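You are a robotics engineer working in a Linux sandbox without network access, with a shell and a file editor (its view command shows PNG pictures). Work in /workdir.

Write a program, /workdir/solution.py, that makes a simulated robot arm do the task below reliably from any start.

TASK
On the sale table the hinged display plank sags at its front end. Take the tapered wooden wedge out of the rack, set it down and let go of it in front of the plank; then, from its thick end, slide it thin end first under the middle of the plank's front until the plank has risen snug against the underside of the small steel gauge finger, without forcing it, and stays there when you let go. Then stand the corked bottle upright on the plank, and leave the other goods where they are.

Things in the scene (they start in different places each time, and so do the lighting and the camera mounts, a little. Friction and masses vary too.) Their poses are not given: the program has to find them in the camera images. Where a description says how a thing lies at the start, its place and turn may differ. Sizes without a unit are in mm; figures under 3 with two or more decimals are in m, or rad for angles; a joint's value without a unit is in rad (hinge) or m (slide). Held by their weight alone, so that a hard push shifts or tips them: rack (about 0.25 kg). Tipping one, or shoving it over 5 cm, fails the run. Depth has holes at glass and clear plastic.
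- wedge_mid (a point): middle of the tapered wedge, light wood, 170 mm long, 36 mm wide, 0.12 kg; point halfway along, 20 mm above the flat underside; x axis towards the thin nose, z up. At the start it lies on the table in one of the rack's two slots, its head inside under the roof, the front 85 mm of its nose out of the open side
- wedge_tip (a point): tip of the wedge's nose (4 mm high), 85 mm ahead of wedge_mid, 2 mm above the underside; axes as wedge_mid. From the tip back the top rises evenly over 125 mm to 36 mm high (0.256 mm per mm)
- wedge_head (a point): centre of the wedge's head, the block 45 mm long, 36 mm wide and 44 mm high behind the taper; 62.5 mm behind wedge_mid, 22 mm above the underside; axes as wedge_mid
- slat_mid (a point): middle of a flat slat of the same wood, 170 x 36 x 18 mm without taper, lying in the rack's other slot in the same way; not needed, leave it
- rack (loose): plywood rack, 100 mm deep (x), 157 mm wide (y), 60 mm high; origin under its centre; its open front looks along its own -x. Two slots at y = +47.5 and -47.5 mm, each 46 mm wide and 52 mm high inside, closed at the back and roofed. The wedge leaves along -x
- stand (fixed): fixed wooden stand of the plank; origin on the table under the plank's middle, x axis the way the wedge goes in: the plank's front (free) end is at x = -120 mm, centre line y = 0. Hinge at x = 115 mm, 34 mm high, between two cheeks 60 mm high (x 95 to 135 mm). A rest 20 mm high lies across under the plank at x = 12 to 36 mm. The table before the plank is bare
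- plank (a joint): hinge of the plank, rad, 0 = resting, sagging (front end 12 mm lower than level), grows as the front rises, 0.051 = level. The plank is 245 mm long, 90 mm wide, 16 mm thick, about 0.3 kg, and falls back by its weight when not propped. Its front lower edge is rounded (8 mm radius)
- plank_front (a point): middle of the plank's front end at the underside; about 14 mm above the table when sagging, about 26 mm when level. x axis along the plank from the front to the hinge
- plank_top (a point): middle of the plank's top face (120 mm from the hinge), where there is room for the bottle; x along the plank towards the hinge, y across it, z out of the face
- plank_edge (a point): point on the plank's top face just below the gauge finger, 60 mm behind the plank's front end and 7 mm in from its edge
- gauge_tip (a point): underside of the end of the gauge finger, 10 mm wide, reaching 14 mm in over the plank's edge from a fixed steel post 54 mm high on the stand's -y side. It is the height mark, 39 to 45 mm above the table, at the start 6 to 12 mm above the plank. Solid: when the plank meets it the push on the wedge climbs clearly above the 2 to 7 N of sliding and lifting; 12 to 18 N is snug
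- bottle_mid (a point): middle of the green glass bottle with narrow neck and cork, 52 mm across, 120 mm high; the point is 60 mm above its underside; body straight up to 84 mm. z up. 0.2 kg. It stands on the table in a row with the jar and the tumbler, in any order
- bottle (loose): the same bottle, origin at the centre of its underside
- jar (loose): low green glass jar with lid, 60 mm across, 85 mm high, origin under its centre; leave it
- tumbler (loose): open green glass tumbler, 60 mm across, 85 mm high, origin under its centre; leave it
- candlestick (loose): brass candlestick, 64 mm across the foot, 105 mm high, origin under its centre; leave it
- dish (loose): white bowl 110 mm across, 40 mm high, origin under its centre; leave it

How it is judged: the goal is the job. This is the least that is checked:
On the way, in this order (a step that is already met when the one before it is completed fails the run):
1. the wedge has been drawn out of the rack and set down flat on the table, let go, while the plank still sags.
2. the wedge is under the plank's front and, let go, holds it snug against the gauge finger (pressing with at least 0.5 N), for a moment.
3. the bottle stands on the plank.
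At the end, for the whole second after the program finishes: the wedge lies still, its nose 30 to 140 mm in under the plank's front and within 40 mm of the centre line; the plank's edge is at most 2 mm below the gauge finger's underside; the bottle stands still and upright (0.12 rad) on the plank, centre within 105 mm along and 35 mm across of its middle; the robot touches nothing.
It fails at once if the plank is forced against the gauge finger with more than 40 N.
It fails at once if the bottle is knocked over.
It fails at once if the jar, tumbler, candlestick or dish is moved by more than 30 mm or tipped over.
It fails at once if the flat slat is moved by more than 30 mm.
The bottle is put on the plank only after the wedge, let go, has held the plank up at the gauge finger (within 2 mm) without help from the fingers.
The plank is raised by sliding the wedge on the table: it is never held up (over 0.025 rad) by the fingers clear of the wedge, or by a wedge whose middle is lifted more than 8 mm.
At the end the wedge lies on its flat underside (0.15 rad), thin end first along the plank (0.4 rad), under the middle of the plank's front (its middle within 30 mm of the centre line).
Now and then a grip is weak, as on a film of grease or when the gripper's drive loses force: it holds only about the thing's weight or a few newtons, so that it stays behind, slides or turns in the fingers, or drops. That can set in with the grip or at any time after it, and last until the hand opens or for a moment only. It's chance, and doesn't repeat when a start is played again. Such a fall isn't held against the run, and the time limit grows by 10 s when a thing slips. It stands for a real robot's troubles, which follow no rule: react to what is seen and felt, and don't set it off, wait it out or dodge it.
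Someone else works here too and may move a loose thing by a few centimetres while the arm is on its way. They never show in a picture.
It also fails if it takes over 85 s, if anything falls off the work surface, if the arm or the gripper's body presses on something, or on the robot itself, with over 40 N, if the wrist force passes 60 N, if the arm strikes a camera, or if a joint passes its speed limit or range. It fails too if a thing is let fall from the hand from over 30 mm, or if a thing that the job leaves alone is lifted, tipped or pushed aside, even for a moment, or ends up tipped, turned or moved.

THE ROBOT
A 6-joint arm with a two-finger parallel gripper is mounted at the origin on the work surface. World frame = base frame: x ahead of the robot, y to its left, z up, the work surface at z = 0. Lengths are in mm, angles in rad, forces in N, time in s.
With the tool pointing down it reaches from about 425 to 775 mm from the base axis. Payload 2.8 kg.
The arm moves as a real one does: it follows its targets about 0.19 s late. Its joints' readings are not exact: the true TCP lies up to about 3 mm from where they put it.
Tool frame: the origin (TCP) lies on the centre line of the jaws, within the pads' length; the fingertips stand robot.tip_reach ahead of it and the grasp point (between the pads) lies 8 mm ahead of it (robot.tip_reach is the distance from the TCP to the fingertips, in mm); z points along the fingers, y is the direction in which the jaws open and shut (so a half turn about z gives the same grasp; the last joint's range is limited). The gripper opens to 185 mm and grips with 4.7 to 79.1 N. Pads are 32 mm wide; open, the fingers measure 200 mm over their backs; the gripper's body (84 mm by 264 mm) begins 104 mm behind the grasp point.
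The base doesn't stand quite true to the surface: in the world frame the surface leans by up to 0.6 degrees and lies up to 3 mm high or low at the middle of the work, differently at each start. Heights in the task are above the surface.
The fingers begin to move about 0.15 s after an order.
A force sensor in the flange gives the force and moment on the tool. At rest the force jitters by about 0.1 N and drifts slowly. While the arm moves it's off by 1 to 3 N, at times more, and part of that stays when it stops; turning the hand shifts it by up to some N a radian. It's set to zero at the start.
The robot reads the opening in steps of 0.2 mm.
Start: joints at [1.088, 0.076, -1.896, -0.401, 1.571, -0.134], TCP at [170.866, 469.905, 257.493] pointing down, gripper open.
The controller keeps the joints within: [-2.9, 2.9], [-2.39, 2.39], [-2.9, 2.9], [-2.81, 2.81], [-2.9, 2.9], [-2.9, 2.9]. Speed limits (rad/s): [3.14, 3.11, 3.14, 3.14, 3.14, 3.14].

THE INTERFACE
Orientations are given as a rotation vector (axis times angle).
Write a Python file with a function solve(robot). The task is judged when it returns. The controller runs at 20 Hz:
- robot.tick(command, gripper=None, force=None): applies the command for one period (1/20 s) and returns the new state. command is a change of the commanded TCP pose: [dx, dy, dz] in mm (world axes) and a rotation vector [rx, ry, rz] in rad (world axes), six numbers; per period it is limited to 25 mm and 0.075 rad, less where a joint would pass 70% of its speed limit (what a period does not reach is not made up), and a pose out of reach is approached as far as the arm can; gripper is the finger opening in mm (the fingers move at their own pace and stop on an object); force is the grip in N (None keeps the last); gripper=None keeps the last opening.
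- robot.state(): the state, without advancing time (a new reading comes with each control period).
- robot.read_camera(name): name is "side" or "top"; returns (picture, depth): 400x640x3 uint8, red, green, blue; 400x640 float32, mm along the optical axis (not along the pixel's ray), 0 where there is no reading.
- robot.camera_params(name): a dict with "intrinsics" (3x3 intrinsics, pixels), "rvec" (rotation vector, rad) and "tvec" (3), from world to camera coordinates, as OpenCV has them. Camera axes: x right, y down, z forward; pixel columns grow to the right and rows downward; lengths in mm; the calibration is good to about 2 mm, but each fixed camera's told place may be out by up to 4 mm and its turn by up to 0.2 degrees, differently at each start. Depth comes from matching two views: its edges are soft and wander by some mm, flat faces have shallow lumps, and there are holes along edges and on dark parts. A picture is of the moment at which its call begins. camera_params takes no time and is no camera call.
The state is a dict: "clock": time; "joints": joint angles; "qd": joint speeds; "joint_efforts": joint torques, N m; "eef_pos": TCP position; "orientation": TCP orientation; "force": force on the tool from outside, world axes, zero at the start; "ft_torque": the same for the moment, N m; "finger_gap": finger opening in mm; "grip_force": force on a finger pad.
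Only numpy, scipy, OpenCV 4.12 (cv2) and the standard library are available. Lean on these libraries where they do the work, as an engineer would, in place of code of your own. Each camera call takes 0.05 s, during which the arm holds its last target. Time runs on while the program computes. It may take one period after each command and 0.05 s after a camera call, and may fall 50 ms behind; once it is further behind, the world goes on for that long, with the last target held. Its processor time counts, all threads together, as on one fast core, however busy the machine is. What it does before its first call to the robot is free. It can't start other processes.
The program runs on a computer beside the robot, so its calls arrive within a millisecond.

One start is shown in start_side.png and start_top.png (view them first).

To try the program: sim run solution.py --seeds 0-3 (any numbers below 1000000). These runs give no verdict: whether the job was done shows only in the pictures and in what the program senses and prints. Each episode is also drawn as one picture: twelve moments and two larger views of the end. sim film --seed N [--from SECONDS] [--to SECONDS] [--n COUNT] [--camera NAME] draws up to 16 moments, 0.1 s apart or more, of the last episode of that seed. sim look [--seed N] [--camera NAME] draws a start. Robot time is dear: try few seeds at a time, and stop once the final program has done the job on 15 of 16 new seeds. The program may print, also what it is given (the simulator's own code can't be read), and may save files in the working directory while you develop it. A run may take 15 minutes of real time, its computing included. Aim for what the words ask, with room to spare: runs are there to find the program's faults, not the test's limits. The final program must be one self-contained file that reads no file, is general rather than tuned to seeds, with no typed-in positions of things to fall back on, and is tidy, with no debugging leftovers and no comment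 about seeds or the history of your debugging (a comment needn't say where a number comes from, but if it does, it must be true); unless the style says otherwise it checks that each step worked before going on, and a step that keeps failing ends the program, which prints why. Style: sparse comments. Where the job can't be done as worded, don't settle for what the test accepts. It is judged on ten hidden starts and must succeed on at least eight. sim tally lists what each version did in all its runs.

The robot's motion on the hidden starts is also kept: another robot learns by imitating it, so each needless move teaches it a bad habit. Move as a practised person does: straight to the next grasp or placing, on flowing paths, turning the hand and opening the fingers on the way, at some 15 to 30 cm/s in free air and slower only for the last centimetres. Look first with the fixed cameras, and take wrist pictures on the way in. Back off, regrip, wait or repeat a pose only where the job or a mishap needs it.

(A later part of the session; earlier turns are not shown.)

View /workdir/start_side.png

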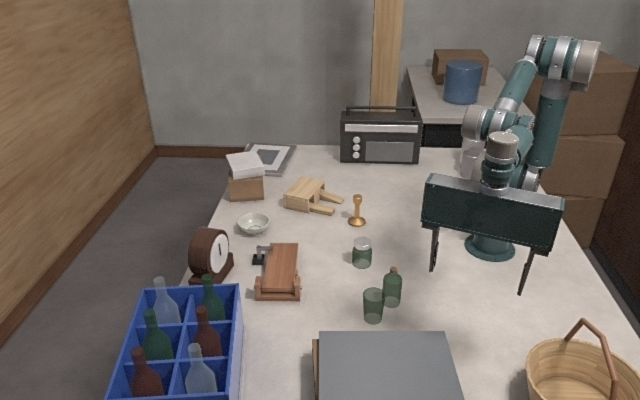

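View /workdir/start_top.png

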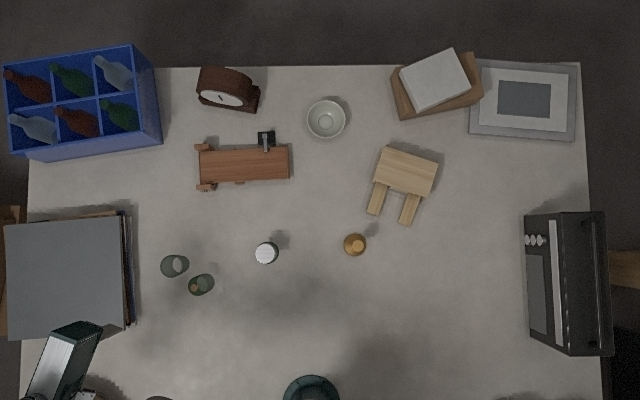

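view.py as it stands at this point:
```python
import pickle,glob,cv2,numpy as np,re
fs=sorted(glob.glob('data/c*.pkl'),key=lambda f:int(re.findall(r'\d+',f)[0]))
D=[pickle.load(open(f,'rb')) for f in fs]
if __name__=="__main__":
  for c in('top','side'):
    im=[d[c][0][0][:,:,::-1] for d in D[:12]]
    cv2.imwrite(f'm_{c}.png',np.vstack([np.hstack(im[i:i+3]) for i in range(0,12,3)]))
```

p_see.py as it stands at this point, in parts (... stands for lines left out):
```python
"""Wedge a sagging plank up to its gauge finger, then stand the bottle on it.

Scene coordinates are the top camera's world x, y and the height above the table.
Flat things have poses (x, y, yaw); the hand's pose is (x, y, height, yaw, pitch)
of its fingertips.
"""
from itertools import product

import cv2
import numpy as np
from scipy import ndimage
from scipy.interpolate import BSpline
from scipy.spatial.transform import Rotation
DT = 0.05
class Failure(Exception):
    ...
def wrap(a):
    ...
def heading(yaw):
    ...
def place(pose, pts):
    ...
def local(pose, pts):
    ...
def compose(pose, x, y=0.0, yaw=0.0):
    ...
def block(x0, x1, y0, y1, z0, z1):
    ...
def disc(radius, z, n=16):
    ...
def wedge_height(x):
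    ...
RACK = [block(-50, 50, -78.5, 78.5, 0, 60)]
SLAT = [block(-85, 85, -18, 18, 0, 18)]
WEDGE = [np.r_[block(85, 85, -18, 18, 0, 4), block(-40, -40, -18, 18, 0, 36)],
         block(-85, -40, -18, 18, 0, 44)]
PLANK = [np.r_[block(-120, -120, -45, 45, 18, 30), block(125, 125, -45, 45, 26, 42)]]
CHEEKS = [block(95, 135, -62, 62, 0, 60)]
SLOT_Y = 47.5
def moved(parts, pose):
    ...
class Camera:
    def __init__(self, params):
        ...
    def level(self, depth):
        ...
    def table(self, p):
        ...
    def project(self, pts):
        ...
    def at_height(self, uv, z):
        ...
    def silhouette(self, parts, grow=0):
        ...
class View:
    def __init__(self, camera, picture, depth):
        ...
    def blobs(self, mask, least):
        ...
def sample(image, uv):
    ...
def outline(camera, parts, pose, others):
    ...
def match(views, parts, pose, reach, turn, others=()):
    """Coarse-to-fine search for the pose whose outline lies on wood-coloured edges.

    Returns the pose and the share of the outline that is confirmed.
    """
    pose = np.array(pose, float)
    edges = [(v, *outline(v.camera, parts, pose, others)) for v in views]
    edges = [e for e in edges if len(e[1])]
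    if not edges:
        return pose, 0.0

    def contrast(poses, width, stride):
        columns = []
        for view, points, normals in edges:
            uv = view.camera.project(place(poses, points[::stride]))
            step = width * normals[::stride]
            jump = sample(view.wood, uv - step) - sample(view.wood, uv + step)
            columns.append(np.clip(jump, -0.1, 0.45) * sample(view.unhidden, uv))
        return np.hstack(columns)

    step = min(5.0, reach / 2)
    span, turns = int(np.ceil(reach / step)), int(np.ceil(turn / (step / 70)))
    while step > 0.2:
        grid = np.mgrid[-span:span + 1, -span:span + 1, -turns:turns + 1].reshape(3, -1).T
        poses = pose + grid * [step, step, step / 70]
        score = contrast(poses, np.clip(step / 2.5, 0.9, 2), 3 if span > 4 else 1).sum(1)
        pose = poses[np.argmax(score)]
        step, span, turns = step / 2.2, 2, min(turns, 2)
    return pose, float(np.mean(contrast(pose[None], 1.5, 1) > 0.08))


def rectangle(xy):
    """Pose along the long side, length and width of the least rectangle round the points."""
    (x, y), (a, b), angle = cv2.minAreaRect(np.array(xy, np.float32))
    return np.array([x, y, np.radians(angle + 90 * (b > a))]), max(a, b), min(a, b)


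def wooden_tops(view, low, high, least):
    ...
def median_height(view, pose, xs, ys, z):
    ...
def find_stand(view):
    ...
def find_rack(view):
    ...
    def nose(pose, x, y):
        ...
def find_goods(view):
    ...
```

```bash
cd /workdir; cat > solution.py <<'E'
"""Wedge a sagging plank up to its gauge finger, then stand the bottle on it.

Scene coordinates are the top camera's x, y and the height above the table.
A thing's pose is (x, y, yaw); the hand's is (x, y, height, yaw, pitch) of its fingertips.
"""
from collections import deque
from itertools import product

import cv2
import numpy as np
from scipy.interpolate import BSpline
from scipy.ndimage import gaussian_filter1d
from scipy.optimize import least_squares
from scipy.spatial.transform import Rotation

DT = 0.05
TRIES = 4
UP = np.array([0, 0, 1.0, 0, 0])
FLAT = [0, 1, 3]
BODY_TOP, WRIST_CAP = 229.4, 344.5      # flat faces of the hand, above the fingertips
REACH = (365, 770)
SLOT_Y = 47.5
FRONT = -120                            # the plank's front end, along the stand
WEDGE_GAP, PUSH_GAP, BOTTLE_GAP = 60, 16, 84
WEDGE_GRIP, BOTTLE_GRIP = 45, 14
NOSE_HEIGHT, HEAD_HEIGHT, BOTTLE_HEIGHT = 4.5, 22, 58       # of the fingertips
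HEAD_X, PUSH_X = -64, -101              # the hand along the wedge, gripping and pushing
FREE_DEPTH = 68                         # the nose goes in this far before the gauge can be met
SNUG = 14.5


class Failure(Exception):
    pass


# ---------------------------------------------------------------- geometry

def wrap(a):
    return (a + np.pi) % (2 * np.pi) - np.pi


def heading(yaw):
    return np.array([np.cos(yaw), np.sin(yaw)])


def place(pose, pts):
    """Points given in the frame of a pose (or of an array of poses), in the scene."""
    pose, pts = np.asarray(pose, float), np.asarray(pts, float)
    x, y, yaw = (pose[..., i].reshape(pose.shape[:-1] + (1,) * (pts.ndim - 1)) for i in range(3))
    c, s = np.cos(yaw), np.sin(yaw)
    out = np.empty(pose.shape[:-1] + pts.shape)
    out[..., 0] = x + c * pts[..., 0] - s * pts[..., 1]
    out[..., 1] = y + s * pts[..., 0] + c * pts[..., 1]
    out[..., 2:] = pts[..., 2:]
    return out


def local(pose, pts):
    """Scene points in the frame of a pose."""
    pts = np.array(pts, float)
    pts[..., :2] -= pose[:2]
    return place((0, 0, -pose[2]), pts)


def compose(pose, x, y=0.0, yaw=0.0):
    out = place(pose, (x, y, yaw))
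    out[..., 2] += np.asarray(pose)[..., 2]
    return out


def relative(frame, pose):
    return np.r_[local(frame, pose[:2]), wrap(pose[2] - frame[2])]


def hand_at(pose, height, pitch=0.0):
    pose = np.asarray(pose, float)
    return np.stack(np.broadcast_arrays(pose[..., 0], pose[..., 1], height, pose[..., 2], pitch), -1)


def line(a, b, n=30):
    return np.linspace(a, b, n)


def block(x0, x1, y0, y1, z0, z1):
    return np.array(list(product((x0, x1), (y0, y1), (z0, z1))), float)


def disc(radius, z, n=16):
    a = np.linspace(0, 2 * np.pi, n, endpoint=False)
    return np.c_[radius * np.cos(a), radius * np.sin(a), np.full(n, z)]


def moved(parts, pose):
    return [place(pose, p) for p in parts]


# Convex parts, whose outlines are matched to the pictures.
RACK = [block(-50, 50, -78.5, 78.5, 0, 60)]
SLAT = [block(-85, 85, -18, 18, 0, 18)]
WEDGE = [np.r_[block(85, 85, -18, 18, 0, 4), block(-40, -40, -18, 18, 0, 36)],
         block(-85, -40, -18, 18, 0, 44)]
PLANK = [np.r_[block(-120, -120, -45, 45, 18, 30), block(125, 125, -45, 45, 26, 42)]]
STAND = [block(95, 135, -64, 64, 0, 60), block(-88, -32, -100, -48, 0, 54)]
CANDLESTICK = [np.r_[disc(32, 0), disc(32, 4)], np.r_[disc(15, 78), disc(15, 105)]]
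GLASS = [np.r_[disc(30, 0), disc(30, 88), disc(12, 120)]]


# ---------------------------------------------------------------- pictures

class Camera:
    def __init__(self, params, depth):
        self.K = np.asarray(params["intrinsics"], float)
        self.R = cv2.Rodrigues(np.asarray(params["rvec"], float))[0]
        self.origin = -self.R.T @ np.asarray(params["tvec"], float)
        v, u = np.mgrid[:400, :640]
        self.rays = np.float32(np.dstack([u, v, np.ones_like(u)]) @ (np.linalg.inv(self.K).T @ self.R))

        # Fit the table's plane and shear the frame so that z is the height above it.
        p = (self.origin + self.rays[::3, ::3] * depth[::3, ::3, None]).reshape(-1, 3)
        p = p[(abs(p[:, 2]) < 20) & (p[:, 0] > 200) & (np.hypot(p[:, 0], p[:, 1]) < 780)]
        a, keep = np.c_[p[:, :2], np.ones(len(p))], np.ones(len(p), bool)
        for tolerance in (10, 7, 6, 6):
            self.plane = np.linalg.lstsq(a[keep], p[keep, 2], rcond=None)[0]
            keep = abs(a @ self.plane - p[:, 2]) < tolerance
        shear = np.eye(3)
        shear[2, :2] = self.plane[:2]
        self.R = self.R @ shear
        self.origin[2] -= self.table(self.origin)
        self.rays[..., 2] -= self.rays[..., :2] @ np.float32(self.plane[:2])

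    def table(self, p):
        return self.plane[:2] @ p[:2] + self.plane[2]

    def project(self, pts):
        q = (pts - self.origin) @ (self.K @ self.R).T
        return q[..., :2] / q[..., 2:]

    def at_height(self, uv, z):
        ray = np.linalg.solve(self.K @ self.R, [uv[0], uv[1], 1.0])
        return (self.origin + ray * (z - self.origin[2]) / ray[2])[:2]

    def window(self, pts):
        uv = self.project(pts)
        (u0, v0), (u1, v1) = np.maximum([uv.min(0), uv.max(0) + 2], 0).astype(int)
        return np.s_[v0:v1, u0:u1]

    def silhouette(self, parts, grow=0):
        mask = np.zeros((400, 640), np.uint8)
        for part in parts:
            cv2.fillConvexPoly(mask, cv2.convexHull(np.int32(self.project(part) * 16)), 1, shift=4)
        return cv2.dilate(mask, square(2 * grow + 1)) > 0


class View:
    def __init__(self, camera, picture, depth):
        self.camera = camera
        self.seen = depth > 0
        self.points = camera.rays * depth[..., None] + np.float32(camera.origin)
        self.height = np.where(self.seen, self.points[..., 2], np.float32(-99))
        bare = abs(self.height[::4, ::4]) < 5
        self.colour = picture / np.float32(np.median(picture[::4, ::4][bare], axis=0))
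        self.wood = self.colour[..., 0] - self.colour[..., 2]

    def median_height(self, pose, half_x, half_y, z):
        grid = np.mgrid[-half_x:half_x + 1:3, -half_y:half_y + 1:3, z:z + 1].reshape(3, -1).T
        u, v = np.clip(np.rint(self.camera.project(place(pose, grid))).astype(int), 0, [639, 399]).T
        return float(np.median(self.height[v, u]))


def square(n):
    return np.ones((n, n), np.uint8)


def blobs(mask, least):
    """Pixel indices of each connected piece of the mask."""
    _, labels, stats, _ = cv2.connectedComponentsWithStats(np.uint8(mask))
    for i in np.flatnonzero(stats[1:, 4] >= least) + 1:
        u, v, w, h, _ = stats[i]
        rows, cols = np.nonzero(labels[v:v + h, u:u + w] == i)
        yield rows + v, cols + u


def rectangle(xy):
    """Pose along the long side, length and width of the least rectangle round the points."""
    (x, y), (a, b), angle = cv2.minAreaRect(np.array(xy, np.float32))
    return np.array([x, y, np.radians(angle + 90 * (b > a))]), max(a, b), min(a, b)


def sample(image, uv):
    uv = np.float32(uv)
    return cv2.remap(image, uv[..., 0], uv[..., 1], cv2.INTER_LINEAR)


def outline(camera, parts, pose):
    """Points on the outline of a thing (in its frame) and their outward normals in the picture."""
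    points, normals = [], []
    for part in parts:
        uv = camera.project(place(pose, part))
        hull = cv2.convexHull(np.float32(uv), returnPoints=False).ravel()
        for i, j in zip(hull, np.roll(hull, -1)):
            edge = uv[j] - uv[i]
            length = np.hypot(*edge)
            n = max(round(length / 2.5), 1)
            points.append(part[i] + (np.arange(n)[:, None] + 0.5) / n * (part[j] - part[i]))
            normals.append(np.tile([edge[1] / length, -edge[0] / length], (n, 1)))
    points, normals = np.vstack(points), np.vstack(normals)
    outside = camera.project(place(pose, points)) + 2.2 * normals
    free = sample(np.uint8(camera.silhouette(moved(parts, pose))), outside[None])[0] == 0
    return points[free], normals[free]


def match(views, parts, pose, reach, turn, others=()):
    """Coarse-to-fine search for the pose whose outline lies on wood-coloured edges.

    Returns the pose and the number of outline points that confirm it, 0 if many contradict it.
    """
    pose = np.array(pose, float)
    ceiling = max(p[:, 2].max() for p in parts) + 20
    edges = []
    for view in views:
        hidden = (cv2.dilate(np.uint8(view.height > ceiling), square(7)) > 0)
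        hidden |= view.camera.silhouette(others, 2)
        edges.append((view, np.float32(~hidden), *outline(view.camera, parts, pose)))

    def contrast(poses, width, stride):
        jumps, weights = [], []
        for view, visible, points, normals in edges:
            uv = view.camera.project(place(poses, points[::stride]))
            across = width * normals[::stride]
            jumps.append(sample(view.wood, uv - across) - sample(view.wood, uv + across))
            weights.append(sample(visible, uv))
        return np.clip(np.hstack(jumps), -0.1, 0.45), np.hstack(weights)

    step = min(5.0, reach / 2)
    span, turns = int(np.ceil(reach / step)), int(np.ceil(turn * 80 / step))
    while step > 0.2:
        grid = np.mgrid[-span:span + 1, -span:span + 1, -turns:turns + 1].reshape(3, -1).T
        poses = pose + grid * [step, step, step / 80]
        jump, weight = contrast(poses, np.clip(step / 2.5, 0.9, 2), 3 if span > 4 else 1)
        pose = poses[np.argmax((jump * weight).sum(1))]
        step, span, turns = step / 2.2, 2, min(turns, 2)
    jump, weight = contrast(pose[None], 1.5, 1)
    confirmed = int(np.sum((jump > 0.06) & (weight > 0.9)))
    return pose, confirmed if confirmed > 0.7 * np.sum(weight > 0.9) else 0


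def wooden_top(view, name, low, high, length, width):
    """Points and rectangle of the wooden face of the given height and size."""
    mask = np.uint8((view.height > low) & (view.height < high) & (view.wood > 0.06))
    mask = cv2.morphologyEx(cv2.morphologyEx(mask, cv2.MORPH_CLOSE, square(3)), cv2.MORPH_OPEN, square(5))
    best, least = None, 0.2 * (length + width)
    for blob in blobs((mask > 0) & view.seen, 800):
        pose, a, b = rectangle(view.points[blob][:, :2])
        if abs(a - length) + abs(b - width) < least:
            best, least = (view.points[blob], pose, a), abs(a - length) + abs(b - width)
    if best is None:
        raise Failure(f"the {name} is not in the picture")
    return best


def find_stand(view):
    points, pose, length = wooden_top(view, "plank", 23, 50, 245, 90)
    if np.polyfit(local(pose, points)[:, 0], points[:, 2], 1)[0] < 0:
        pose[2] += np.pi
    pose = compose(pose, 120 - length / 2)
    for reach in (20, 3):
        pose, _ = match([view], PLANK, pose, reach, reach / 150, moved(STAND, pose))
    return pose


def find_rack(view):
    """Rough pose of the rack and the y of the slot that holds the wedge."""
    def nose(pose, x, y):
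        return view.median_height(compose(pose, x, y), 9, 9, 15)

    pose = wooden_top(view, "rack", 50, 70, 157, 100)[1]
    pose = max((compose(pose, 0, 0, a) for a in (np.pi / 2, -np.pi / 2)),
               key=lambda p: min(nose(p, -80, SLOT_Y), nose(p, -80, -SLOT_Y)))
    return pose, max((SLOT_Y, -SLOT_Y), key=lambda y: nose(pose, -70, y) - 2 * nose(pose, -120, y))


def find_cork(view, near=None, base=0.0):
    """Place of the cork of a bottle that stands at the given height, or None."""
    cork = (abs(view.height - base - 118) < 11) & (view.wood > 0.03)
    for rows, cols in blobs(cork, 10):
        points = view.points[rows, cols]
        around = np.s_[max(rows.min() - 1, 0):rows.max() + 8, max(cols.min() - 5, 0):cols.max() + 6]
        green = view.colour[around][..., 1] > 1.05 * view.colour[around][..., 0]
        if (np.median(points[:, 2]) < base + 111 or not 11 < np.ptp(points[:, 0]) < 27
                or np.ptp(cols) > 12 or np.ptp(rows) > 12 or np.sum(green & ~view.seen[around]) < 20):
            continue
        centre = view.camera.at_height((cols.mean(), rows.mean()), base + 118)
        if np.hypot(*centre) < 800 and (near is None or np.hypot(*(centre - near)) < 110):
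            return centre
    return None


def find_goods(view):
    """Places of the candlestick, jar and tumbler, as far as they are in plain sight."""
    goods = {}
    under_arm = cv2.dilate(np.uint8(view.height > 190), square(13)) > 0
    for blob in blobs((view.height > 74) & (view.height < 114), 40):
        if len(blob[0]) > 700 or under_arm[blob].any():
            continue
        top = np.percentile(view.height[blob], 70)
        xy = view.points[blob][view.height[blob] > top - 7, :2]
        size = 4 * np.sqrt(xy.var(0).mean())
        if np.hypot(*xy.mean(0)) > 750:
            continue
        if 98 < top < 112 and 18 < size < 38 and np.median(view.wood[blob]) > 0.1:
            goods["candlestick"] = match([view], CANDLESTICK, (*xy.mean(0), 0), 4, 0)[0][:2]
        elif 78 < top < 93 and 42 < size < 68:
            goods["jar"] = np.float64(xy.mean(0))
    bottle = find_cork(view)
    if bottle is None or "jar" not in goods:
        return goods
    known = view.camera.silhouette([place((*p, 0), GLASS[0]) for p in (bottle, goods["jar"])], 1)
    for blob in blobs(~view.seen & ~known, 50):
        red, green, blue = view.colour[blob].mean(0)
        pose, length, width = rectangle(np.c_[blob[1], blob[0]])
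        centre = view.camera.at_height(pose, 45)
        if (green > max(red, blue) * 1.02 and 16 < width and length < 42
                and np.hypot(*centre) < 750 and not under_arm[blob].any()):
            goods["tumbler"] = centre
    return goods


def find_clutter(view, known):
    """Boxes round whatever else stands on the table."""
    arm = cv2.dilate(np.uint8(view.height > 300), square(9)) > 0
    radius = np.hypot(view.points[..., 0], view.points[..., 1])
    mask = (view.height > 14) & (radius > 250) & (radius < 1000) & ~arm & ~view.camera.silhouette(known, 4)
    for blob in blobs(cv2.morphologyEx(np.uint8(mask), cv2.MORPH_OPEN, square(3)), 80):
        pose, length, width = rectangle(view.points[blob][:, :2])
        yield solid(pose, length / 2, width / 2, np.percentile(view.height[blob], 99))


# ---------------------------------------------------------------- planning

def solid(pose, half_x, half_y, top, radius=0.0, bottom=-50.0):
    """An obstacle: an upright box, grown by a radius."""
    return [*pose, half_x, half_y, radius, bottom, top]


def post(xy, radius, top, bottom=-50.0):
    return solid((*xy, 0), 0, 0, top, radius, bottom)


# What moves is a set of upright cylinders (x, y, bottom, radius, length) in the hand's frame.
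def hand_shape(gap):
    fingers = [(x, s * (gap / 2 + 4), 0, 5, 115) for x in (-12, 0, 12) for s in (-1, 1)]
    body = [(0, y, 114, 31, 115) for y in np.linspace(-108, 108, 8)]
    return np.array(fingers + body + [(-42, 0, 114, 20, 60)], float)


def wedge_shape(held, height):
    axis = [(x, 0, -height, 18, 44 if x < -22 else 31 - 0.256 * x) for x in np.linspace(-67, 67, 9)]
    corners = [(x, y, -height, 3, h) for x, h in ((82, 5), (-82, 44)) for y in (-15, 15)]
    return place(held, axis + corners)


def clearance(poses, shape, obstacles):
    """Distance from the moving shape to each obstacle, for an array of hand poses."""
    f = np.float32
    x, y, z, yaw, pitch = (f(poses)[..., i, None] for i in range(5))
    sx, sy, sz, radius, length = f(shape).T
    sx, sz = sx * np.cos(pitch) + sz * np.sin(pitch), z + sz * np.cos(pitch) - sx * np.sin(pitch)
    px, py = x + sx * np.cos(yaw) - sy * np.sin(yaw), y + sx * np.sin(yaw) + sy * np.cos(yaw)
    ox, oy, oyaw, half_x, half_y, grow, bottom, top = f(obstacles).T[:, :, None]
    dx, dy, sz = px[..., None, :] - ox, py[..., None, :] - oy, sz[..., None, :]

    def distance(a, b):
        return np.sqrt(np.maximum(a, 0) ** 2 + np.maximum(b, 0) ** 2) + np.minimum(np.maximum(a, b), 0)

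    c, s = np.cos(oyaw), np.sin(oyaw)
    level = distance(abs(c * dx + s * dy) - half_x, abs(c * dy - s * dx) - half_y) - (grow + radius)
    return np.float64(distance(level, np.maximum(sz - top, bottom - sz - length)).min(-1))


def nearby(obstacles, poses, shape, within):
    obstacles = np.array(obstacles)
    gaps = clearance(poses, shape, obstacles).min(0)
    return obstacles[gaps <= max(within, gaps.min())]


def route(start, goal, shape, obstacles, margin, lead_out, floor, keep_low=0.0):
    """A short, smooth, clear spline of hand poses that ends coming down."""
    free, steps = 5, 36
    knots = np.r_[[0] * 3, np.linspace(0, 1, free), [1] * 3]
    spline = BSpline(knots, np.eye(free + 2), 3)
    basis = spline(np.linspace(0, 1, steps))
    along = np.convolve(knots[1:-1], np.ones(3) / 3, "valid")
    straight = start + along[:, None] * (goal - start)
    straight[:, 4] = start[4] * np.interp(along, [0.15, 0.7], [1, 0])
    scale = np.array([1, 1, 1, 90.0])
    obstacles = nearby(obstacles, basis[::5] @ straight, shape, 110)

    # Close to either end no more room is asked for than there is.
    ends = clearance(np.array([start, goal]), shape, obstacles)
    t = np.linspace(0, 1, steps)[:, None]
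    need = np.minimum(margin, np.minimum(ends[0] + 90 * t, ends[1] + 90 * (1 - t)))
    slope = np.diff(basis, axis=0)
    bend = np.diff(basis, 2, axis=0)
    pace = max(np.linalg.norm((goal - start)[:3]), 100) / steps
    linear = np.r_[slope, 5 * bend, 1.5 * slope[:1], 1.5 * slope[-1:]]
    wanted = np.zeros((len(linear), 4))
    wanted[-2, :3], wanted[-1, 2] = 1.5 * pace * np.asarray(lead_out), -1.5 * pace

    def controls(v):
        points = np.tile(straight, v.shape[:-1] + (1, 1))
        points[..., 1:-1, :4] = v.reshape(v.shape[:-1] + (free, 4)) / scale
        return points

    def penalties(poses):
        r = np.hypot(poses[..., :1], poses[..., 1:2])
        short = np.concatenate([need - clearance(poses, shape, obstacles), REACH[0] - r, r - REACH[1]], -1)
        return np.concatenate([7 * np.maximum(short, 0), keep_low * (poses[..., 2:3] - floor)], -1)

    def residuals(v):
        points = controls(v)
        terms = linear @ points[..., :4] * scale - wanted, penalties(basis @ points)
        return np.concatenate([a.reshape(v.shape[:-1] + (-1,)) for a in terms], -1)

    def jacobian(v):
        nudges = np.r_[np.zeros((1, 5)), np.eye(4, 5) * 0.3 / scale[:, None]]
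        p = penalties(basis @ controls(v) + nudges[:, None])
        by_pose = np.einsum("dtm,tc->tmcd", (p[1:] - p[0]) / 0.3, basis[:, 1:-1])
        return np.r_[np.kron(linear[:, 1:-1], np.eye(4)), by_pose.reshape(-1, 4 * free)]

    rng = np.random.default_rng(0)
    bumps = rng.normal(size=(60, 1, 4)) * [50, 50, 45, 35] * np.sqrt(np.sin(np.pi * along[1:-1, None]))
    bumps[..., 2] = abs(bumps[..., 2])
    bumps[0], bumps[1] = 0, [0, 0, 140, 0]
    guesses = straight[1:-1, :4] * scale + bumps
    guesses[..., 2] = np.maximum(guesses[..., 2], floor + 1)
    guesses = guesses.reshape(len(guesses), -1)
    lower = np.tile([-np.inf, -np.inf, floor, -np.inf], free)
    order = np.argsort((residuals(guesses) ** 2).sum(1))
    dense = spline(np.linspace(0, 1, 3 * steps - 2))
    fits = []
    for i in [*order[:2], 1, *order[2:8]]:
        fit = least_squares(residuals, guesses[i], jacobian, (lower, np.inf), ftol=4e-3, max_nfev=25)
        path = dense @ controls(fit.x)
        least = np.repeat(np.minimum(need - 2, 0.55 * need), 3, axis=0)[1:-1]
        if np.all(clearance(path, shape, obstacles) > least):
            fits.append((fit.cost, path))
        if len(fits) == (2 if keep_low else 1):
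            break
    if not fits:
        raise Failure("there is no clear way for the hand")
    return min(fits, key=lambda f: f[0])[1]


def draw_out(hand, wedge, mouth, shape, obstacles):
    """Hand poses that draw the wedge from its slot.

    If something stands in the way the nose is swung and raised, within the play of the slot.
    """
    tail = relative(mouth, compose(wedge, -85))
    held = relative(wedge, hand[FLAT])
    best = None
    for (play, swing), side, tilt in product(
            [(0, 0), (2, 0.08), (2.5, 0.16), (3.2, 0.25), (3.2, 0.45), (4.2, 0.45), (5.5, 0.45)],
            (1, -1), (0, 0.11, 0.18)):
        x = np.linspace(tail[0], 8 + 18 * swing, 50)
        inside = np.maximum(-x, 1)
        ramp = np.clip((x - x[0]) / min(25, x[-1] - x[0]), 0, 1)
        yaw = side * ramp * np.minimum(swing, 2 * play / inside) + (1 - ramp) * tail[2]
        pitch = ramp * np.minimum(tilt, 5 / np.minimum(inside, 45))
        lift = np.minimum((x - x[0]) / 3, 1.5 if tilt else 3)
        y = (1 - ramp) * tail[1] + ramp * np.minimum(x / 2, x) * np.tan(yaw) * (x < 0) + \
            np.maximum(x, 0) * np.tan(yaw)
        arm = 85 + held[0]
        ahead = arm * np.cos(pitch) - hand[2] * np.sin(pitch)
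        frames = place(mouth, np.c_[x + ahead * np.cos(yaw), y + ahead * np.sin(yaw), yaw])
        frames[:, 2] += hand[3] - tail[2]
        path = hand_at(frames, lift + arm * np.sin(pitch) + hand[2] * np.cos(pitch), -np.cos(held[2]) * pitch)
        path += (hand - path[0]) * (1 - ramp[:, None])
        room = clearance(path, shape, obstacles).min()
        cost = 2 * max(12 - room, 0) + 6 * max(5 - room, 0) + 0.5 * play ** 2 + 6 * swing + 25 * tilt
        if best is None or cost < best[0]:
            best = cost, path, room, play + tilt > 0
        if cost == 0:
            break
    if best[2] < 0:
        raise Failure("the wedge's way out of the rack is blocked")
    return best[1], best[3]


def slide_path(wedge, goal, n=30):
    """Wedge poses from one to the other with the nose on a straight line."""
    a, b = compose(wedge, 85), compose(goal, 85)
    b[2] = a[2] + wrap(b[2] - a[2])
    return compose(line(a, b, n), -85)


def grasp_yaw(yaws, places, present):
    """The half turns to add to a sequence of hand yaws so that the last joint stays in range."""
    bearing = np.array([np.arctan2(p[1], p[0]) for p in places])
    nearest = np.round((present - yaws[0]) / np.pi)
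    turns = sorted(np.pi * (nearest + np.arange(-2, 3)), key=lambda a: abs(yaws[0] + a - present))
    return min(turns, key=lambda a: max(abs(bearing - yaws - a).max(), 2.7))


# ---------------------------------------------------------------- arm

class Arm:
    def __init__(self, robot, rest, camera):
        self.robot, self.camera = robot, camera
        self.state = robot.state()
        self.lean = Rotation.from_rotvec([camera.plane[1], -camera.plane[0], 0])
        self.offset = np.zeros(3)           # robot coordinates minus scene coordinates
        self.sightings = deque(maxlen=4)
        self.target = np.array(rest["eef_pos"], float), Rotation.from_rotvec(rest["orientation"])
        self.pose = np.zeros(5)
        self.pose = self.actual()
        self.forces = deque([np.array(self.state["force"])], maxlen=8)

    def actual(self):
        turn = Rotation.from_rotvec(self.state["orientation"])
        tip = self.state["eef_pos"] + turn.apply([0, 0, self.robot.tip_reach]) - self.offset
        x_axis = (self.lean.inv() * turn).apply([1, 0, 0])
        yaw = self.pose[3] + wrap(np.arctan2(x_axis[1], x_axis[0]) - self.pose[3])
        return np.array([tip[0], tip[1], tip[2] - self.camera.table(tip), yaw, -np.arcsin(x_axis[2])])

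    @property
    def gap(self):
        return self.state["finger_gap"]

    @property
    def clock(self):
        return self.state["clock"]

    def force(self, n=1):
        return np.mean(list(self.forces)[-n:], axis=0)

    def bumped(self):
        return np.linalg.norm(self.forces[-1] - self.forces[0]) > 12

    def sight(self, view):
        """Compare the hand in the top picture with where the joints put it."""
        hand = self.actual()
        axis = self.lean.apply([0, 0, 1])
        window = self.camera.window(hand[:3] + block(-140, 140, -140, 140, BODY_TOP, WRIST_CAP))
        p = view.points[window][view.seen[window]] - hand[:3]
        p[:, :2] -= p[:, 2:] * axis[:2]
        q = local((0, 0, hand[3]), p)
        body = q[(abs(q[:, 0]) < 15) & (abs(abs(q[:, 1]) - 85) < 30) & (abs(q[:, 2] - BODY_TOP) < 12)]
        if len(body) < 120:
            return
        rise = np.median(body[:, 2]) - BODY_TOP
        cap = p[(np.hypot(p[:, 0], p[:, 1]) < 45) & (abs(p[:, 2] - WRIST_CAP - rise) < 4)]
        if len(cap) > 250:
            self.sightings.append(self.offset - [*cap[:, :2].mean(0), rise])

    def step(self, pose=None, gap=None, grip=None):
        if pose is not None:
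            self.pose = np.array(pose, float)
        if self.sightings:
            self.offset += np.clip(np.mean(self.sightings, axis=0) - self.offset, -0.4, 0.4)
        x, y, height, yaw, pitch = self.pose
        turn = self.lean * Rotation.from_euler("ZYX", [yaw, pitch, np.pi])
        tcp = [x, y, height + self.camera.table(self.pose)] + self.offset - turn.apply([0, 0, self.robot.tip_reach])
        shift, spin = tcp - self.target[0], (turn * self.target[1].inv()).as_rotvec()
        part = 1 / max(1, np.linalg.norm(shift) / 24, np.linalg.norm(spin) / 0.073)
        self.target = self.target[0] + part * shift, Rotation.from_rotvec(part * spin) * self.target[1]
        self.state = self.robot.tick(part * np.r_[shift, spin], gripper=gap, force=grip)
        self.forces.append(np.array(self.state["force"]))

    def wait(self, seconds):
        for _ in range(round(seconds / DT)):
            self.step()

    def settle(self):
        for _ in range(10):
            if np.linalg.norm(self.actual()[:3] - self.pose[:3]) < 1.2:
                break
            self.step()

    def open(self, gap):
        self.step(gap=gap)
        for _ in range(20):
            if abs(self.gap - gap) < 7:
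                break
            self.step()

    def gripped(self, width):
        """Wait for the closing fingers; True if they hold something of that width."""
        for _ in range(25):
            before = self.gap
            self.step()
            if self.gap < width - 6 or (self.gap < width + 6 and abs(self.gap - before) < 0.3):
                break
        return abs(self.gap - width) < 4

    def follow(self, legs, watch=None, gap=None, open_above=-np.inf):
        """Run smoothly through legs of (poses, speed). False if a bump or watch() stopped it."""
        path = np.vstack([self.pose] + [poses for poses, _ in legs])
        limit = np.concatenate([legs[0][1:]] + [np.full(len(poses), speed) for poses, speed in legs])
        metric = np.array([1, 1, 1, 230, 230])
        s = np.r_[0, np.cumsum(np.linalg.norm(np.diff(path * metric, axis=0), axis=1) + 1e-6)]
        grid = np.linspace(0, s[-1], int(s[-1]) + 12)
        ds = grid[1]
        path = np.column_stack([np.interp(grid, s, column) for column in path.T])
        padded = np.pad(path, ((12, 12), (0, 0)), "reflect", reflect_type="odd")
        path = gaussian_filter1d(padded, 3, axis=0)[12:-12]
        bend = np.linalg.norm(np.gradient(np.gradient(path[:, :3], axis=0), axis=0), axis=1) / ds ** 2
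        v2 = np.minimum(np.interp(grid, s, limit) ** 2, 800 / (bend + 1e-6))
        v2[[0, -1]] = 0
        gain = 2 * 650 * grid
        v2 = np.minimum(np.minimum.accumulate(v2 - gain) + gain,
                        np.minimum.accumulate((v2 + gain)[::-1])[::-1] - gain)
        v = np.sqrt(np.maximum(v2, 1))
        times = np.r_[0, np.cumsum(2 * ds / (v[1:] + v[:-1]))]

        t, behind, rate, stopping = 0.0, 0.0, 1.0, False
        while t < times[-1] and rate > 0:
            extra = min(behind, DT / 2)         # make up the period that a picture costs
            t, behind = t + rate * (DT + extra), behind - extra
            pose = [np.interp(t, times, column) for column in path.T]
            self.step(pose, gap if pose[2] > open_above or t > times[-1] / 2 else None)
            if self.bumped():
                self.step(self.actual())
                return False
            before = self.clock
            stopping = stopping or bool(watch and watch())
            behind = min(behind + self.clock - before, DT)
            rate -= 0.34 * stopping
        return not stopping


# ---------------------------------------------------------------- scene

class Scene:
    def __init__(self, robot):
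        self.robot = robot
        rest = robot.state()
        pictures = {name: robot.read_camera(name) for name in ("top", "side")}
        self.cameras = {n: Camera(robot.camera_params(n), p[1]) for n, p in pictures.items()}
        self.arm = Arm(robot, rest, self.cameras["top"])
        self.last_look, self.last_name = self.arm.clock, "side"
        top = View(self.cameras["top"], *pictures["top"])

        self.stand = find_stand(top)
        rack, self.slot = find_rack(top)
        self.loaded_rack = (RACK + moved(WEDGE, (-50, self.slot, np.pi))
                            + moved(SLAT, (-50, -self.slot, np.pi)))
        self.set_rack(match([top], self.loaded_rack, rack, 8, 0.05)[0])
        self.goods = find_goods(top)
        self.bottle = find_cork(top)
        if self.bottle is None:
            raise Failure("the bottle is not in the picture")
        known = (self.woodwork() + moved(WEDGE, self.wedge)
                 + [place((*p, 0), GLASS[0]) for p in (self.bottle, *self.goods.values())])
        self.clutter = list(find_clutter(top, known))

        # Bring the side camera into line with the top one.
        side = View(self.cameras["side"], *pictures["side"])
        seen, count = match([side], self.loaded_rack, self.rack, 15, 0)
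        if count:
            self.cameras["side"].origin[:2] += self.rack[:2] - seen[:2]
        cork = find_cork(side, self.bottle)
        self.cork_bias = np.zeros(2) if cork is None else self.bottle - cork

    def set_rack(self, pose):
        self.rack = pose
        self.mouth = compose(pose, -50, self.slot, np.pi)
        self.slat = compose(pose, -50, -self.slot, np.pi)
        self.wedge = self.mouth.copy()

    def look(self, name):
        self.arm.state = self.robot.state()
        self.last_look, self.last_name = self.arm.clock, name
        self.hand_in_picture = self.arm.actual()
        return View(self.cameras[name], *self.robot.read_camera(name))

    def due(self, period):
        return self.arm.clock - self.last_look > period - 0.01

    def woodwork(self):
        return moved(RACK, self.rack) + moved(SLAT, self.slat) + moved(PLANK + STAND, self.stand)

    def obstacles(self, *without):
        things = {
            "rack": [solid(self.rack, 50, 78.5, 60)],
            "slat": [solid(self.slat, 85, 18, 18)],
            "wedge": [solid(compose(self.wedge, -50), 35, 18, 44), solid(self.wedge, 85, 18, 29)],
            "plank": [solid(compose(self.stand, 2.5), 122.5, 45, 44)],
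            "stand": [solid(compose(self.stand, 115), 20, 64, 60),
                      solid(compose(self.stand, -60, -68), 25, 28, 54)],
            "bottle": [post(self.bottle, 26, 100), post(self.bottle, 11, 120)],
            "clutter": self.clutter}
        for name, xy in self.goods.items():
            things[name] = [post(xy, 31, 86)] if name != "candlestick" else [
                post(xy, 32, 10), post(xy, 22, 16), post(xy, 11, 105), post(xy, 16, 105, 70)]
        return [o for name, parts in things.items() if name not in without for o in parts]

    def depth_in_rack(self):
        x, y, yaw = relative(self.mouth, compose(self.wedge, -85))
        return -x if -100 < x < 6 and abs(y) < 22 and abs(yaw) < 0.7 else None

    def depth_under_plank(self):
        return relative(self.stand, compose(self.wedge, 85))[0] - FRONT

    def rack_moved(self, view):
        pose, count = match([view], self.loaded_rack, self.rack, 5, 0.02)
        if count and np.hypot(*(pose - self.rack)[:2]) < 4:
            return False
        pose, count = match([view], self.loaded_rack, self.rack, 55, 0.25)
        if count < 25 or np.hypot(*(pose - self.rack)[:2]) < 6:
            return False
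        self.set_rack(pose)
        return True

    def bottle_moved(self, view):
        cork = find_cork(view, self.bottle)
        if cork is None:
            return False
        from_side = view.camera is self.cameras["side"]
        cork = cork + from_side * self.cork_bias
        if np.hypot(*(cork - self.bottle)) < (8 if from_side else 4):
            return False
        self.bottle = cork
        return True

    def goods_moved(self, view):
        shifted = {name: xy for name, xy in find_goods(view).items()
                   if name not in self.goods or np.hypot(*(xy - self.goods[name])) > 8}
        self.goods.update(shifted)
        return bool(shifted)

    def locate_wedge(self, views, reach, turn):
        pose, count = match(views, WEDGE, self.wedge, reach, turn, self.woodwork())
        if count >= 20:
            self.wedge = pose
        return count >= 20

    def search_wedge(self, view):
        """Find the wedge wherever it has come to lie."""
        others = self.woodwork() + [place((*p, 0), GLASS[0]) for p in (self.bottle, *self.goods.values())]
        mask = (view.wood > 0.12) & (abs(view.height - 25) < 32) & ~view.camera.silhouette(others, 2)
        for blob in blobs(cv2.morphologyEx(np.uint8(mask), cv2.MORPH_OPEN, square(3)), 200):
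            points = view.points[blob]
            pose, length, width = rectangle(points[:, :2])
            if not (60 < length < 185 and 25 < width < 55 and np.hypot(*(pose - self.wedge)[:2]) < 250):
                continue
            if np.polyfit(local(pose, points)[:, 0], points[:, 2], 1)[0] > 0:
                pose[2] += np.pi
            self.wedge = pose
            if self.locate_wedge([view], max(20, 95 - length / 2), 0.15):
                sides = [view.median_height(compose(self.wedge, x), 6, 6, 20) for x in (20, 60)]
                if self.depth_under_plank() < 0 and not (5 < sides[0] - sides[1] < 17 and sides[1] < 35):
                    raise Failure("the wedge does not lie on its underside")
                return
        raise Failure("the wedge is not to be seen")


# ---------------------------------------------------------------- the job

class Job:
    def __init__(self, robot):
        self.scene = Scene(robot)
        self.arm = self.scene.arm

    def run(self):
        for action, what in ((self.fetch_wedge, "set the wedge down before the plank"),
                             (self.drive_wedge, "drive the wedge snug"),
                             (self.stand_bottle, "stand the bottle on the plank")):
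            if not any(action() for _ in range(TRIES)):
                raise Failure(f"could not {what} in {TRIES} tries")

    def reach(self, goal, gap, moved_away, *without):
        """Travel to goal() and come down there, starting anew whenever a thing has been moved."""
        scene, arm = self.scene, self.arm

        def watch():
            if not scene.due(0.3):
                return False
            view = scene.look("top" if scene.last_name == "side" else "side")
            changed = moved_away(view)
            if scene.last_name == "top":
                arm.sight(view)
                changed |= scene.goods_moved(view)
            return changed

        for _ in range(TRIES):
            end = goal()
            above, near = end + 25 * UP, end + 6 * UP
            path = route(arm.pose, above, hand_shape(gap), scene.obstacles(*without), 24,
                         (0, 0, arm.pose[2] < 130), min(arm.pose[2], above[2]))
            arrived = arm.follow([(path, 290), (line(above, near), 130), (line(near, end), 40)],
                                 watch, gap, open_above=50)
            if arrived and not moved_away(scene.look("side")):
                arm.sightings.clear()
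                return
            if arm.pose[2] < above[2]:
                arm.follow([(line(arm.pose, arm.pose + 30 * UP), 150)])
            moved_away(scene.look("top"))
        raise Failure("the hand cannot get to its place")

    def refind_wedge(self):
        """After a mishap: let go, get out of the top camera's way and look."""
        scene, arm = self.scene, self.arm
        arm.open(WEDGE_GAP)
        above = hand_at(arm.pose[FLAT], max(arm.pose[2], 75))
        bearing = np.arctan2(above[1], above[0]) + np.copysign(0.3, above[1] - scene.cameras["top"].origin[1])
        aside = hand_at((*(450 * heading(bearing)), above[3]), 170)
        path = route(above, aside, hand_shape(WEDGE_GAP), scene.obstacles("wedge"), 24, (0, 0, 1), above[2])
        arm.follow([(line(arm.pose, above), 150), (path, 290)])
        arm.settle()
        view = scene.look("top")
        scene.goods_moved(view)
        scene.bottle_moved(view)
        rack, count = match([view], RACK + moved(SLAT, (-50, -scene.slot, np.pi)), scene.rack, 15, 0.1)
        if count > 50:
            wedge = scene.wedge
            scene.set_rack(rack)
            scene.wedge = wedge
        scene.search_wedge(view)

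    # The wedge, from the rack to the plank.

    def lanes(self):
        """Wedge poses just short of the gauge, the straightest first."""
        options = sorted(product((0, 0.06, -0.06, 0.12, -0.12), (0, 8, -8)),
                         key=lambda o: abs(o[0]) + abs(o[1]) / 120)
        return np.array([compose(compose(self.scene.stand, FRONT, y, yaw), FREE_DEPTH - 85) for yaw, y in options])

    def push_room(self, wedges):
        """Room for the fingers behind the wedge's head."""
        poses = hand_at(compose(wedges, PUSH_X - 5), HEAD_HEIGHT)
        return clearance(poses, hand_shape(WEDGE_GAP), self.scene.obstacles("wedge")).min(-1)

    def best_slide(self, wedge):
        """Cost and path of sliding the wedge by its head from where it lies into a lane."""
        lanes = self.lanes()
        paths = np.array([slide_path(wedge, lane, 10) for lane in lanes])
        shape = np.r_[hand_shape(WEDGE_GAP), wedge_shape((-HEAD_X, 0, 0), HEAD_HEIGHT)]
        hands = hand_at(compose(paths, HEAD_X), HEAD_HEIGHT)
        obstacles = nearby(self.scene.obstacles("wedge", "plank"), hands[0, ::3], shape, 45)
        room = clearance(hands, shape, obstacles).min((1, 2))
        cost = 3 * np.maximum(8 - room, 0) + 0.4 * np.arange(len(lanes)) + 6 * (self.push_room(lanes) < 5)
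        cost += np.maximum(np.hypot(*hands[:, 0, :2].T) - REACH[1], 0)
        return cost.min(), slide_path(wedge, lanes[np.argmin(cost)]), room[np.argmin(cost)]

    def set_down_pose(self, grip_x):
        """A place before the plank: in a lane if there is room to push, else aslant."""
        obstacles = self.scene.obstacles("wedge", "plank")
        shape = np.r_[hand_shape(WEDGE_GAP), wedge_shape((-grip_x, 0, 0), NOSE_HEIGHT)]

        def room(wedges):
            return clearance(hand_at(compose(wedges, grip_x), NOSE_HEIGHT), shape, obstacles).min(-1)

        starts = compose(self.lanes(), -FREE_DEPTH - 10)
        fits = (room(starts) > 12) & (self.push_room(starts) > 8)
        if fits.any():
            return starts[np.argmax(fits)]
        options = np.array(list(product((0, 20, 45), (0, 15, -15, 35, -35), np.arange(-8, 9) * 0.13)))
        starts = np.array([compose(compose(self.scene.stand, FRONT - 10 - back - 18 * abs(np.sin(yaw)), y, yaw), -85)
                           for back, y, yaw in options])
        costs = abs(options) @ [0.15, 0.12, 10] + 4 * np.maximum(12 - room(starts), 0)
        best, least = None, np.inf
        for i in np.argsort(costs)[:40]:
            if costs[i] < least:
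                cost, _, slide_room = self.best_slide(starts[i])
                if cost + costs[i] < least and min(slide_room, room(starts[i])) > 2:
                    best, least = starts[i], cost + costs[i]
        if best is None:
            raise Failure("there is no room for the wedge before the plank")
        return best

    def wedge_grasp(self):
        """The hand as near to the wedge's centre of mass as the surroundings allow."""
        scene = self.scene
        inside = scene.depth_in_rack()
        if inside is not None:
            x = max(inside - 85 + 24, -20)
        else:
            shape, obstacles = hand_shape(WEDGE_GAP), scene.obstacles("wedge")
            x = max((-20, 0, -45, 24, HEAD_X), key=lambda x: min(
                clearance(hand_at(compose(scene.wedge, x), NOSE_HEIGHT), shape, obstacles).min(), 8))
        pose = compose(scene.wedge, x)
        yaws = pose[2] + np.array([0, wrap(scene.stand[2] - pose[2])])
        pose[2] += grasp_yaw(yaws, (pose, place(scene.stand, (FRONT - 80, 0))), self.arm.pose[3])
        return hand_at(pose, NOSE_HEIGHT)

    def wedge_slipped(self, held, height):
        """Look whether the wedge is still where the fingers took it."""
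        scene, arm = self.scene, self.arm
        if arm.gap < 30:
            return True
        if not scene.due(0.3):
            return False
        along_x = abs(np.cos(arm.pose[3])) > 0.8
        view = scene.look("side" if along_x else "top")
        hand = scene.hand_in_picture
        parts = [Rotation.from_euler("y", hand[4]).apply(part - [0, 0, height]) + [0, 0, hand[2]]
                 for part in moved(WEDGE, held)]
        pose, count = match([view], parts, hand[FLAT], 20, 0.06, scene.woodwork())
        shift = relative(hand[FLAT], pose)
        return count >= 14 and (abs(shift[0]) > 8 or abs(shift[1]) > 12)

    def fetch_wedge(self):
        scene, arm = self.scene, self.arm
        untouched = np.array_equal(scene.wedge, scene.mouth)
        self.reach(self.wedge_grasp, WEDGE_GAP, scene.rack_moved if untouched else lambda view: False)
        arm.step(gap=0, grip=WEDGE_GRIP)

        hand = arm.pose.copy()
        held = relative(hand[FLAT], scene.wedge)
        grip = relative(scene.wedge, hand[FLAT])
        shape = np.r_[hand_shape(36), wedge_shape(held, NOSE_HEIGHT)]
        target = self.set_down_pose(grip[0])
        end = hand_at(compose(target, *grip), NOSE_HEIGHT + 1)
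        end[3] = hand[3] + wrap(end[3] - hand[3])
        if scene.depth_in_rack() is None:
            out, tight = line(hand, hand + 7 * UP), False
        else:
            out, tight = draw_out(hand, scene.wedge, scene.mouth, shape, scene.obstacles("wedge", "rack", "slat"))
        lead = out[-1, :3] - out[-3, :3]
        above = end + 6 * UP
        path = route(out[-1], above, shape, scene.obstacles("wedge"), 14,
                     lead / np.linalg.norm(lead), above[2], keep_low=0.22)
        if not arm.gripped(36):
            self.refind_wedge()
            return False

        def watch():
            if not self.wedge_slipped(held, NOSE_HEIGHT):
                return False
            below = hand_at(arm.pose[FLAT], NOSE_HEIGHT)
            return arm.gap < 30 or clearance(below, shape, scene.obstacles("wedge", "rack")).min() > 3

        arrived = arm.follow([(out, 65 if tight else 110), (path, 230), (line(above, end), 30)], watch)
        arm.settle()
        scene.wedge = compose(arm.pose[FLAT], *held)
        if arrived and arm.gap > 30:
            arm.open(WEDGE_GAP)
            if scene.locate_wedge([scene.look("top")], 25, 0.15):
                return True
        elif arm.gap > 30:
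            self.lower(NOSE_HEIGHT + 1, 40)
        self.refind_wedge()
        return False

    def lower(self, height, speed):
        """Go down to a height, levelling the hand; True if stopped by contact."""
        arm = self.arm
        start, rest = arm.pose.copy(), arm.force(3)[2]
        for pose in line(start, hand_at(start[FLAT], height), int(abs(start[2] - height) / (speed * DT)) + 2):
            arm.step(pose)
            if arm.force()[2] > rest + 2.5:
                arm.step(hand_at(pose[FLAT], arm.actual()[2], pose[4]))
                return True
        return False

    # The wedge, under the plank.

    def go_along_wedge(self, x):
        """Bring the open fingers to x along the wedge, beside it if they straddle it already."""
        scene, arm = self.scene, self.arm

        def goal():
            pose = compose(scene.wedge, x)
            pose[2] += grasp_yaw(pose[2:], [pose], arm.pose[3])
            return hand_at(pose, HEAD_HEIGHT)

        path = line(arm.pose, goal())
        if arm.pose[2] < 44 and clearance(path, hand_shape(WEDGE_GAP), scene.obstacles("plank")).min() > 1:
            arm.follow([(path, 200)])
        else:
            self.reach(goal, WEDGE_GAP, lambda view: False)

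    def in_lane(self):
        x, y, yaw = relative(self.scene.stand, self.scene.wedge)
        return abs(yaw) < 0.18 and abs(y + (FRONT - x) * yaw) < 15

    def drive_wedge(self):
        scene, arm = self.scene, self.arm
        gripping = not (self.in_lane() and self.push_room(scene.wedge) > 3)
        if gripping:
            _, path, room = self.best_slide(scene.wedge)
            if room < 0:
                raise Failure("the wedge's way under the plank is blocked")
            self.go_along_wedge(HEAD_X)
            arm.step(gap=0, grip=WEDGE_GRIP)
            if not arm.gripped(36):
                self.refind_wedge()
                return False
            hands = hand_at(compose(path, HEAD_X), HEAD_HEIGHT + 0.7)
            hands[:, 3] += np.pi * np.round((arm.pose[3] - hands[0, 3]) / np.pi)
            arm.follow([(hands, 70)])
            arm.settle()
            scene.wedge = compose(arm.pose[FLAT], *relative(hands[-1, FLAT], path[-1]))
            if self.push_room(scene.wedge) > 3:
                gripping = False
                arm.open(WEDGE_GAP)
                if not scene.locate_wedge([scene.look("top")], 20, 0.1):
                    self.refind_wedge()
                if not (self.in_lane() and self.push_room(scene.wedge) > 1):
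                    return False
        if not gripping:
            self.go_along_wedge(PUSH_X - 6)
            arm.open(PUSH_GAP)

        snug = self.push(HEAD_X if gripping else PUSH_X)
        pushed_to = scene.depth_under_plank()
        if gripping:
            arm.open(WEDGE_GAP)
        else:
            arm.follow([(line(arm.pose, arm.pose - np.r_[6 * heading(scene.wedge[2]), 0, 0, 0]), 60)])
            arm.settle()
        view = scene.look("top")
        if not scene.locate_wedge([view], 15, 0.15):
            self.refind_wedge()
            view = scene.look("top")
        edge = view.median_height(compose(scene.stand, -60), 15, 24, 42)
        if snug and abs(scene.depth_under_plank() - pushed_to) < 8 and 36 < edge < 48:
            return True
        arm.open(WEDGE_GAP)
        return False

    def push(self, hand_x):
        """Slide the wedge along its axis until the push has climbed to snug."""
        scene, arm = self.scene, self.arm
        start, wedge = arm.pose.copy(), scene.wedge.copy()
        axis = np.r_[heading(wedge[2]), 0, 0, 0]
        slack = hand_x - relative(wedge, start[FLAT])[0]
        free = FREE_DEPTH - scene.depth_under_plank() + slack
        rest = arm.force(3)
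        travel = speed = 0.0
        held = 0
        while travel < free + 50 and held < 3:
            load = (rest - arm.force(2))[:2] @ axis[:2]
            if load > 30:
                break
            cruise = 25 if travel < slack + 2 else np.clip(4 * (free - travel), 9, 70)
            speed = min(cruise, speed + 20) if load < 8 else np.clip(0.5 * (SNUG + 1 - load), 0, 3)
            held = held + 1 if load > SNUG - 1 else 0
            travel += speed * DT
            arm.step(start + travel * axis)
        scene.wedge = compose(wedge, travel - slack)
        return held == 3 and travel > free

    # The bottle.

    def bottle_grasp(self):
        scene, arm = self.scene, self.arm
        yaws = np.arctan2(scene.bottle[1], scene.bottle[0]) + np.linspace(-2.3, 2.3, 47)
        poses = hand_at(np.c_[np.tile(scene.bottle, (len(yaws), 1)), yaws], BOTTLE_HEIGHT)
        room = clearance(poses, hand_shape(BOTTLE_GAP), scene.obstacles("bottle")).min(-1)
        return poses[np.argmin(np.maximum(22 - room, 0) + 3 * abs(yaws - arm.pose[3]))]

    def stand_bottle(self):
        scene, arm = self.scene, self.arm
        self.reach(self.bottle_grasp, BOTTLE_GAP, scene.bottle_moved)
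        arm.step(gap=0, grip=BOTTLE_GRIP)

        # The wedge's depth tells how high the plank's middle stands.
        top = 42 + 0.5 * (0.256 * scene.depth_under_plank() - 23.8)
        end = hand_at((*scene.stand[:2], arm.pose[3]), top + BOTTLE_HEIGHT)
        lifted, above, near = arm.pose + 12 * UP, end + 24 * UP, end + 2.5 * UP
        shape = np.r_[hand_shape(52), [(0, 0, -BOTTLE_HEIGHT, 26, 120)]]
        path = route(lifted, above, shape, scene.obstacles("bottle"), 24, (0, 0, 1), lifted[2], keep_low=0.1)
        if arm.gripped(52) and arm.follow([(line(arm.pose, lifted), 120), (path, 230), (line(above, near), 55)],
                                          lambda: arm.gap < 48):
            arm.settle()
            self.lower(end[2] - 4, 6)
        elif arm.gap > 12:
            self.lower(BOTTLE_HEIGHT, 40)
        arm.open(BOTTLE_GAP)
        arm.follow([(line(arm.pose, hand_at(arm.pose[FLAT], top + 135)), 220)])
        return self.bottle_stands(top)

    def bottle_stands(self, top):
        """True if the bottle stands on the plank; otherwise find where it is."""
        scene, arm = self.scene, self.arm
        arm.settle()
        for name in ("side", "top"):
            if name == "top":
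                clear = hand_at((*(450 * heading(-0.25)), arm.pose[3] / 2), 200)
                arm.follow([(route(arm.pose, clear, hand_shape(BOTTLE_GAP), scene.obstacles(), 24, (0, 0, 0),
                                   min(arm.pose[2], clear[2])), 290)])
                arm.settle()
            view = scene.look(name)
            cork = find_cork(view, scene.stand[:2], top)
            if cork is not None and np.all(abs(local(scene.stand, cork)) < (90, 28)):
                return True
        scene.bottle = find_cork(view)
        scene.goods_moved(view)
        if scene.bottle is None:
            raise Failure("the bottle stands neither on the plank's middle nor on the table")
        return False


def solve(robot):
    try:
        Job(robot).run()
    except Failure as reason:
        print("Stopped:", reason)
E
cat > off.py <<'E'
import sys,time
from view import *
from solution import *
import solution as S
np.set_printoptions(precision=2,suppress=True,linewidth=200)
class Fake:
    tip_reach=19.
    def __init__(s,d):s.d=d
    def state(s):return s.d['state']
    def read_camera(s,n):return s.d[n][0]
    def camera_params(s,n):return s.d[n+'_p']
def px(p):p=np.asarray(p);return np.int32(np.stack([(500-p[...,1])*.7,(900-p[...,0])*.7],-1))
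def plan(j,draw=True):
    sc,arm=j.scene,j.arm;T=[time.process_time()];o={}
    hand=j.wedge_grasp();p0=route(arm.pose,hand+25*UP,hand_shape(60),sc.obstacles(),24,(0,0,0),hand[2]+25);T.append(time.process_time())
    held=relative(hand[FLAT],sc.wedge);grip=relative(sc.wedge,hand[FLAT]);shape=np.r_[hand_shape(36),wedge_shape(held,NOSE_HEIGHT)]
    tg=j.set_down_pose(grip[0]);end=hand_at(compose(tg,*grip),NOSE_HEIGHT+7);end[3]=hand[3]+wrap(end[3]-hand[3]);T.append(time.process_time())
    ob=sc.obstacles('wedge','rack','slat');out,tight=draw_out(hand,sc.wedge,sc.mouth,shape,ob);lead=out[-1,:3]-out[-3,:3];T.append(time.process_time())
    p1=route(out[-1],end,shape,sc.obstacles('wedge'),14,lead/np.linalg.norm(lead),end[2],keep_low=.22);T.append(time.process_time())
    w0=sc.wedge;sc.wedge=tg;direct=j.in_lane() and j.push_room(tg)>3;sl=None if direct else j.best_slide(tg)
    o=dict(direct=bool(direct),behind=bool(direct or j.push_room(sl[1][-1])>3),tight=bool(tight),room=round(clearance(out,shape,ob).min(),1),dyaw=round(out[-1,3]-hand[3],2),pitch=round(out[-1,4],2),z=round(p1[:,2].max()),croom=round(clearance(p1,shape,sc.obstacles('wedge')).min(),1),rmin=round(np.hypot(*np.r_[out,p1][:,:2].T).min()),tg=relative(sc.stand,compose(tg,85)),T=np.diff(T))
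    if not draw:return o,None
    im=np.full((500,720,3),255,'u1');sc.wedge=w0
    for b in sc.obstacles():
        pts=place(b[:3],block(-b[3],b[3],-b[4],b[4],0,0)[:,None,:2]+disc(b[5],0)[:,:2]).reshape(-1,2);cv2.polylines(im,[cv2.convexHull(px(pts))],True,(0,0,0))
    for h in np.r_[out[::12],p1[::10],p1[-1:]]:cv2.polylines(im,[cv2.convexHull(px(place(compose(h[FLAT],*held),SLAT[0])))],True,(0,int(min(255,h[2]*3)),255))
    if sl:
        for w in sl[1][::7]:cv2.polylines(im,[cv2.convexHull(px(place(w,SLAT[0])))],True,(255,0,255))
    cv2.polylines(im,[px(p0)],False,(255,0,0));cv2.polylines(im,[px(np.r_[out,p1])],False,(0,130,0),2)
    return o,im
if __name__=="__main__":
  ims=[]
  for i,d in enumerate(D):
    t=time.process_time();j=Job(Fake(d));t=time.process_time()-t;sc=j.scene
    print(i,round(t,2),list(sc.goods),len(sc.clutter),sc.cork_bias,sc.cameras['side'].origin[:2]+(cv2.Rodrigues(d['side_p']['rvec'])[0].T@d['side_p']['tvec'])[:2])
    if i==0:print(np.array(sc.clutter))
    try:o,im=plan(j);print('    ',*[f'{k}={v}' for k,v in o.items()]);ims.append(im)
    except Failure as e:print('   FAIL',e)
  cv2.imwrite('a.png',np.vstack([np.hstack(ims[i:i+3]) for i in range(0,12,3)]))
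E
OMP_NUM_THREADS=1 OPENBLAS_NUM_THREADS=1 python3 off.py
```

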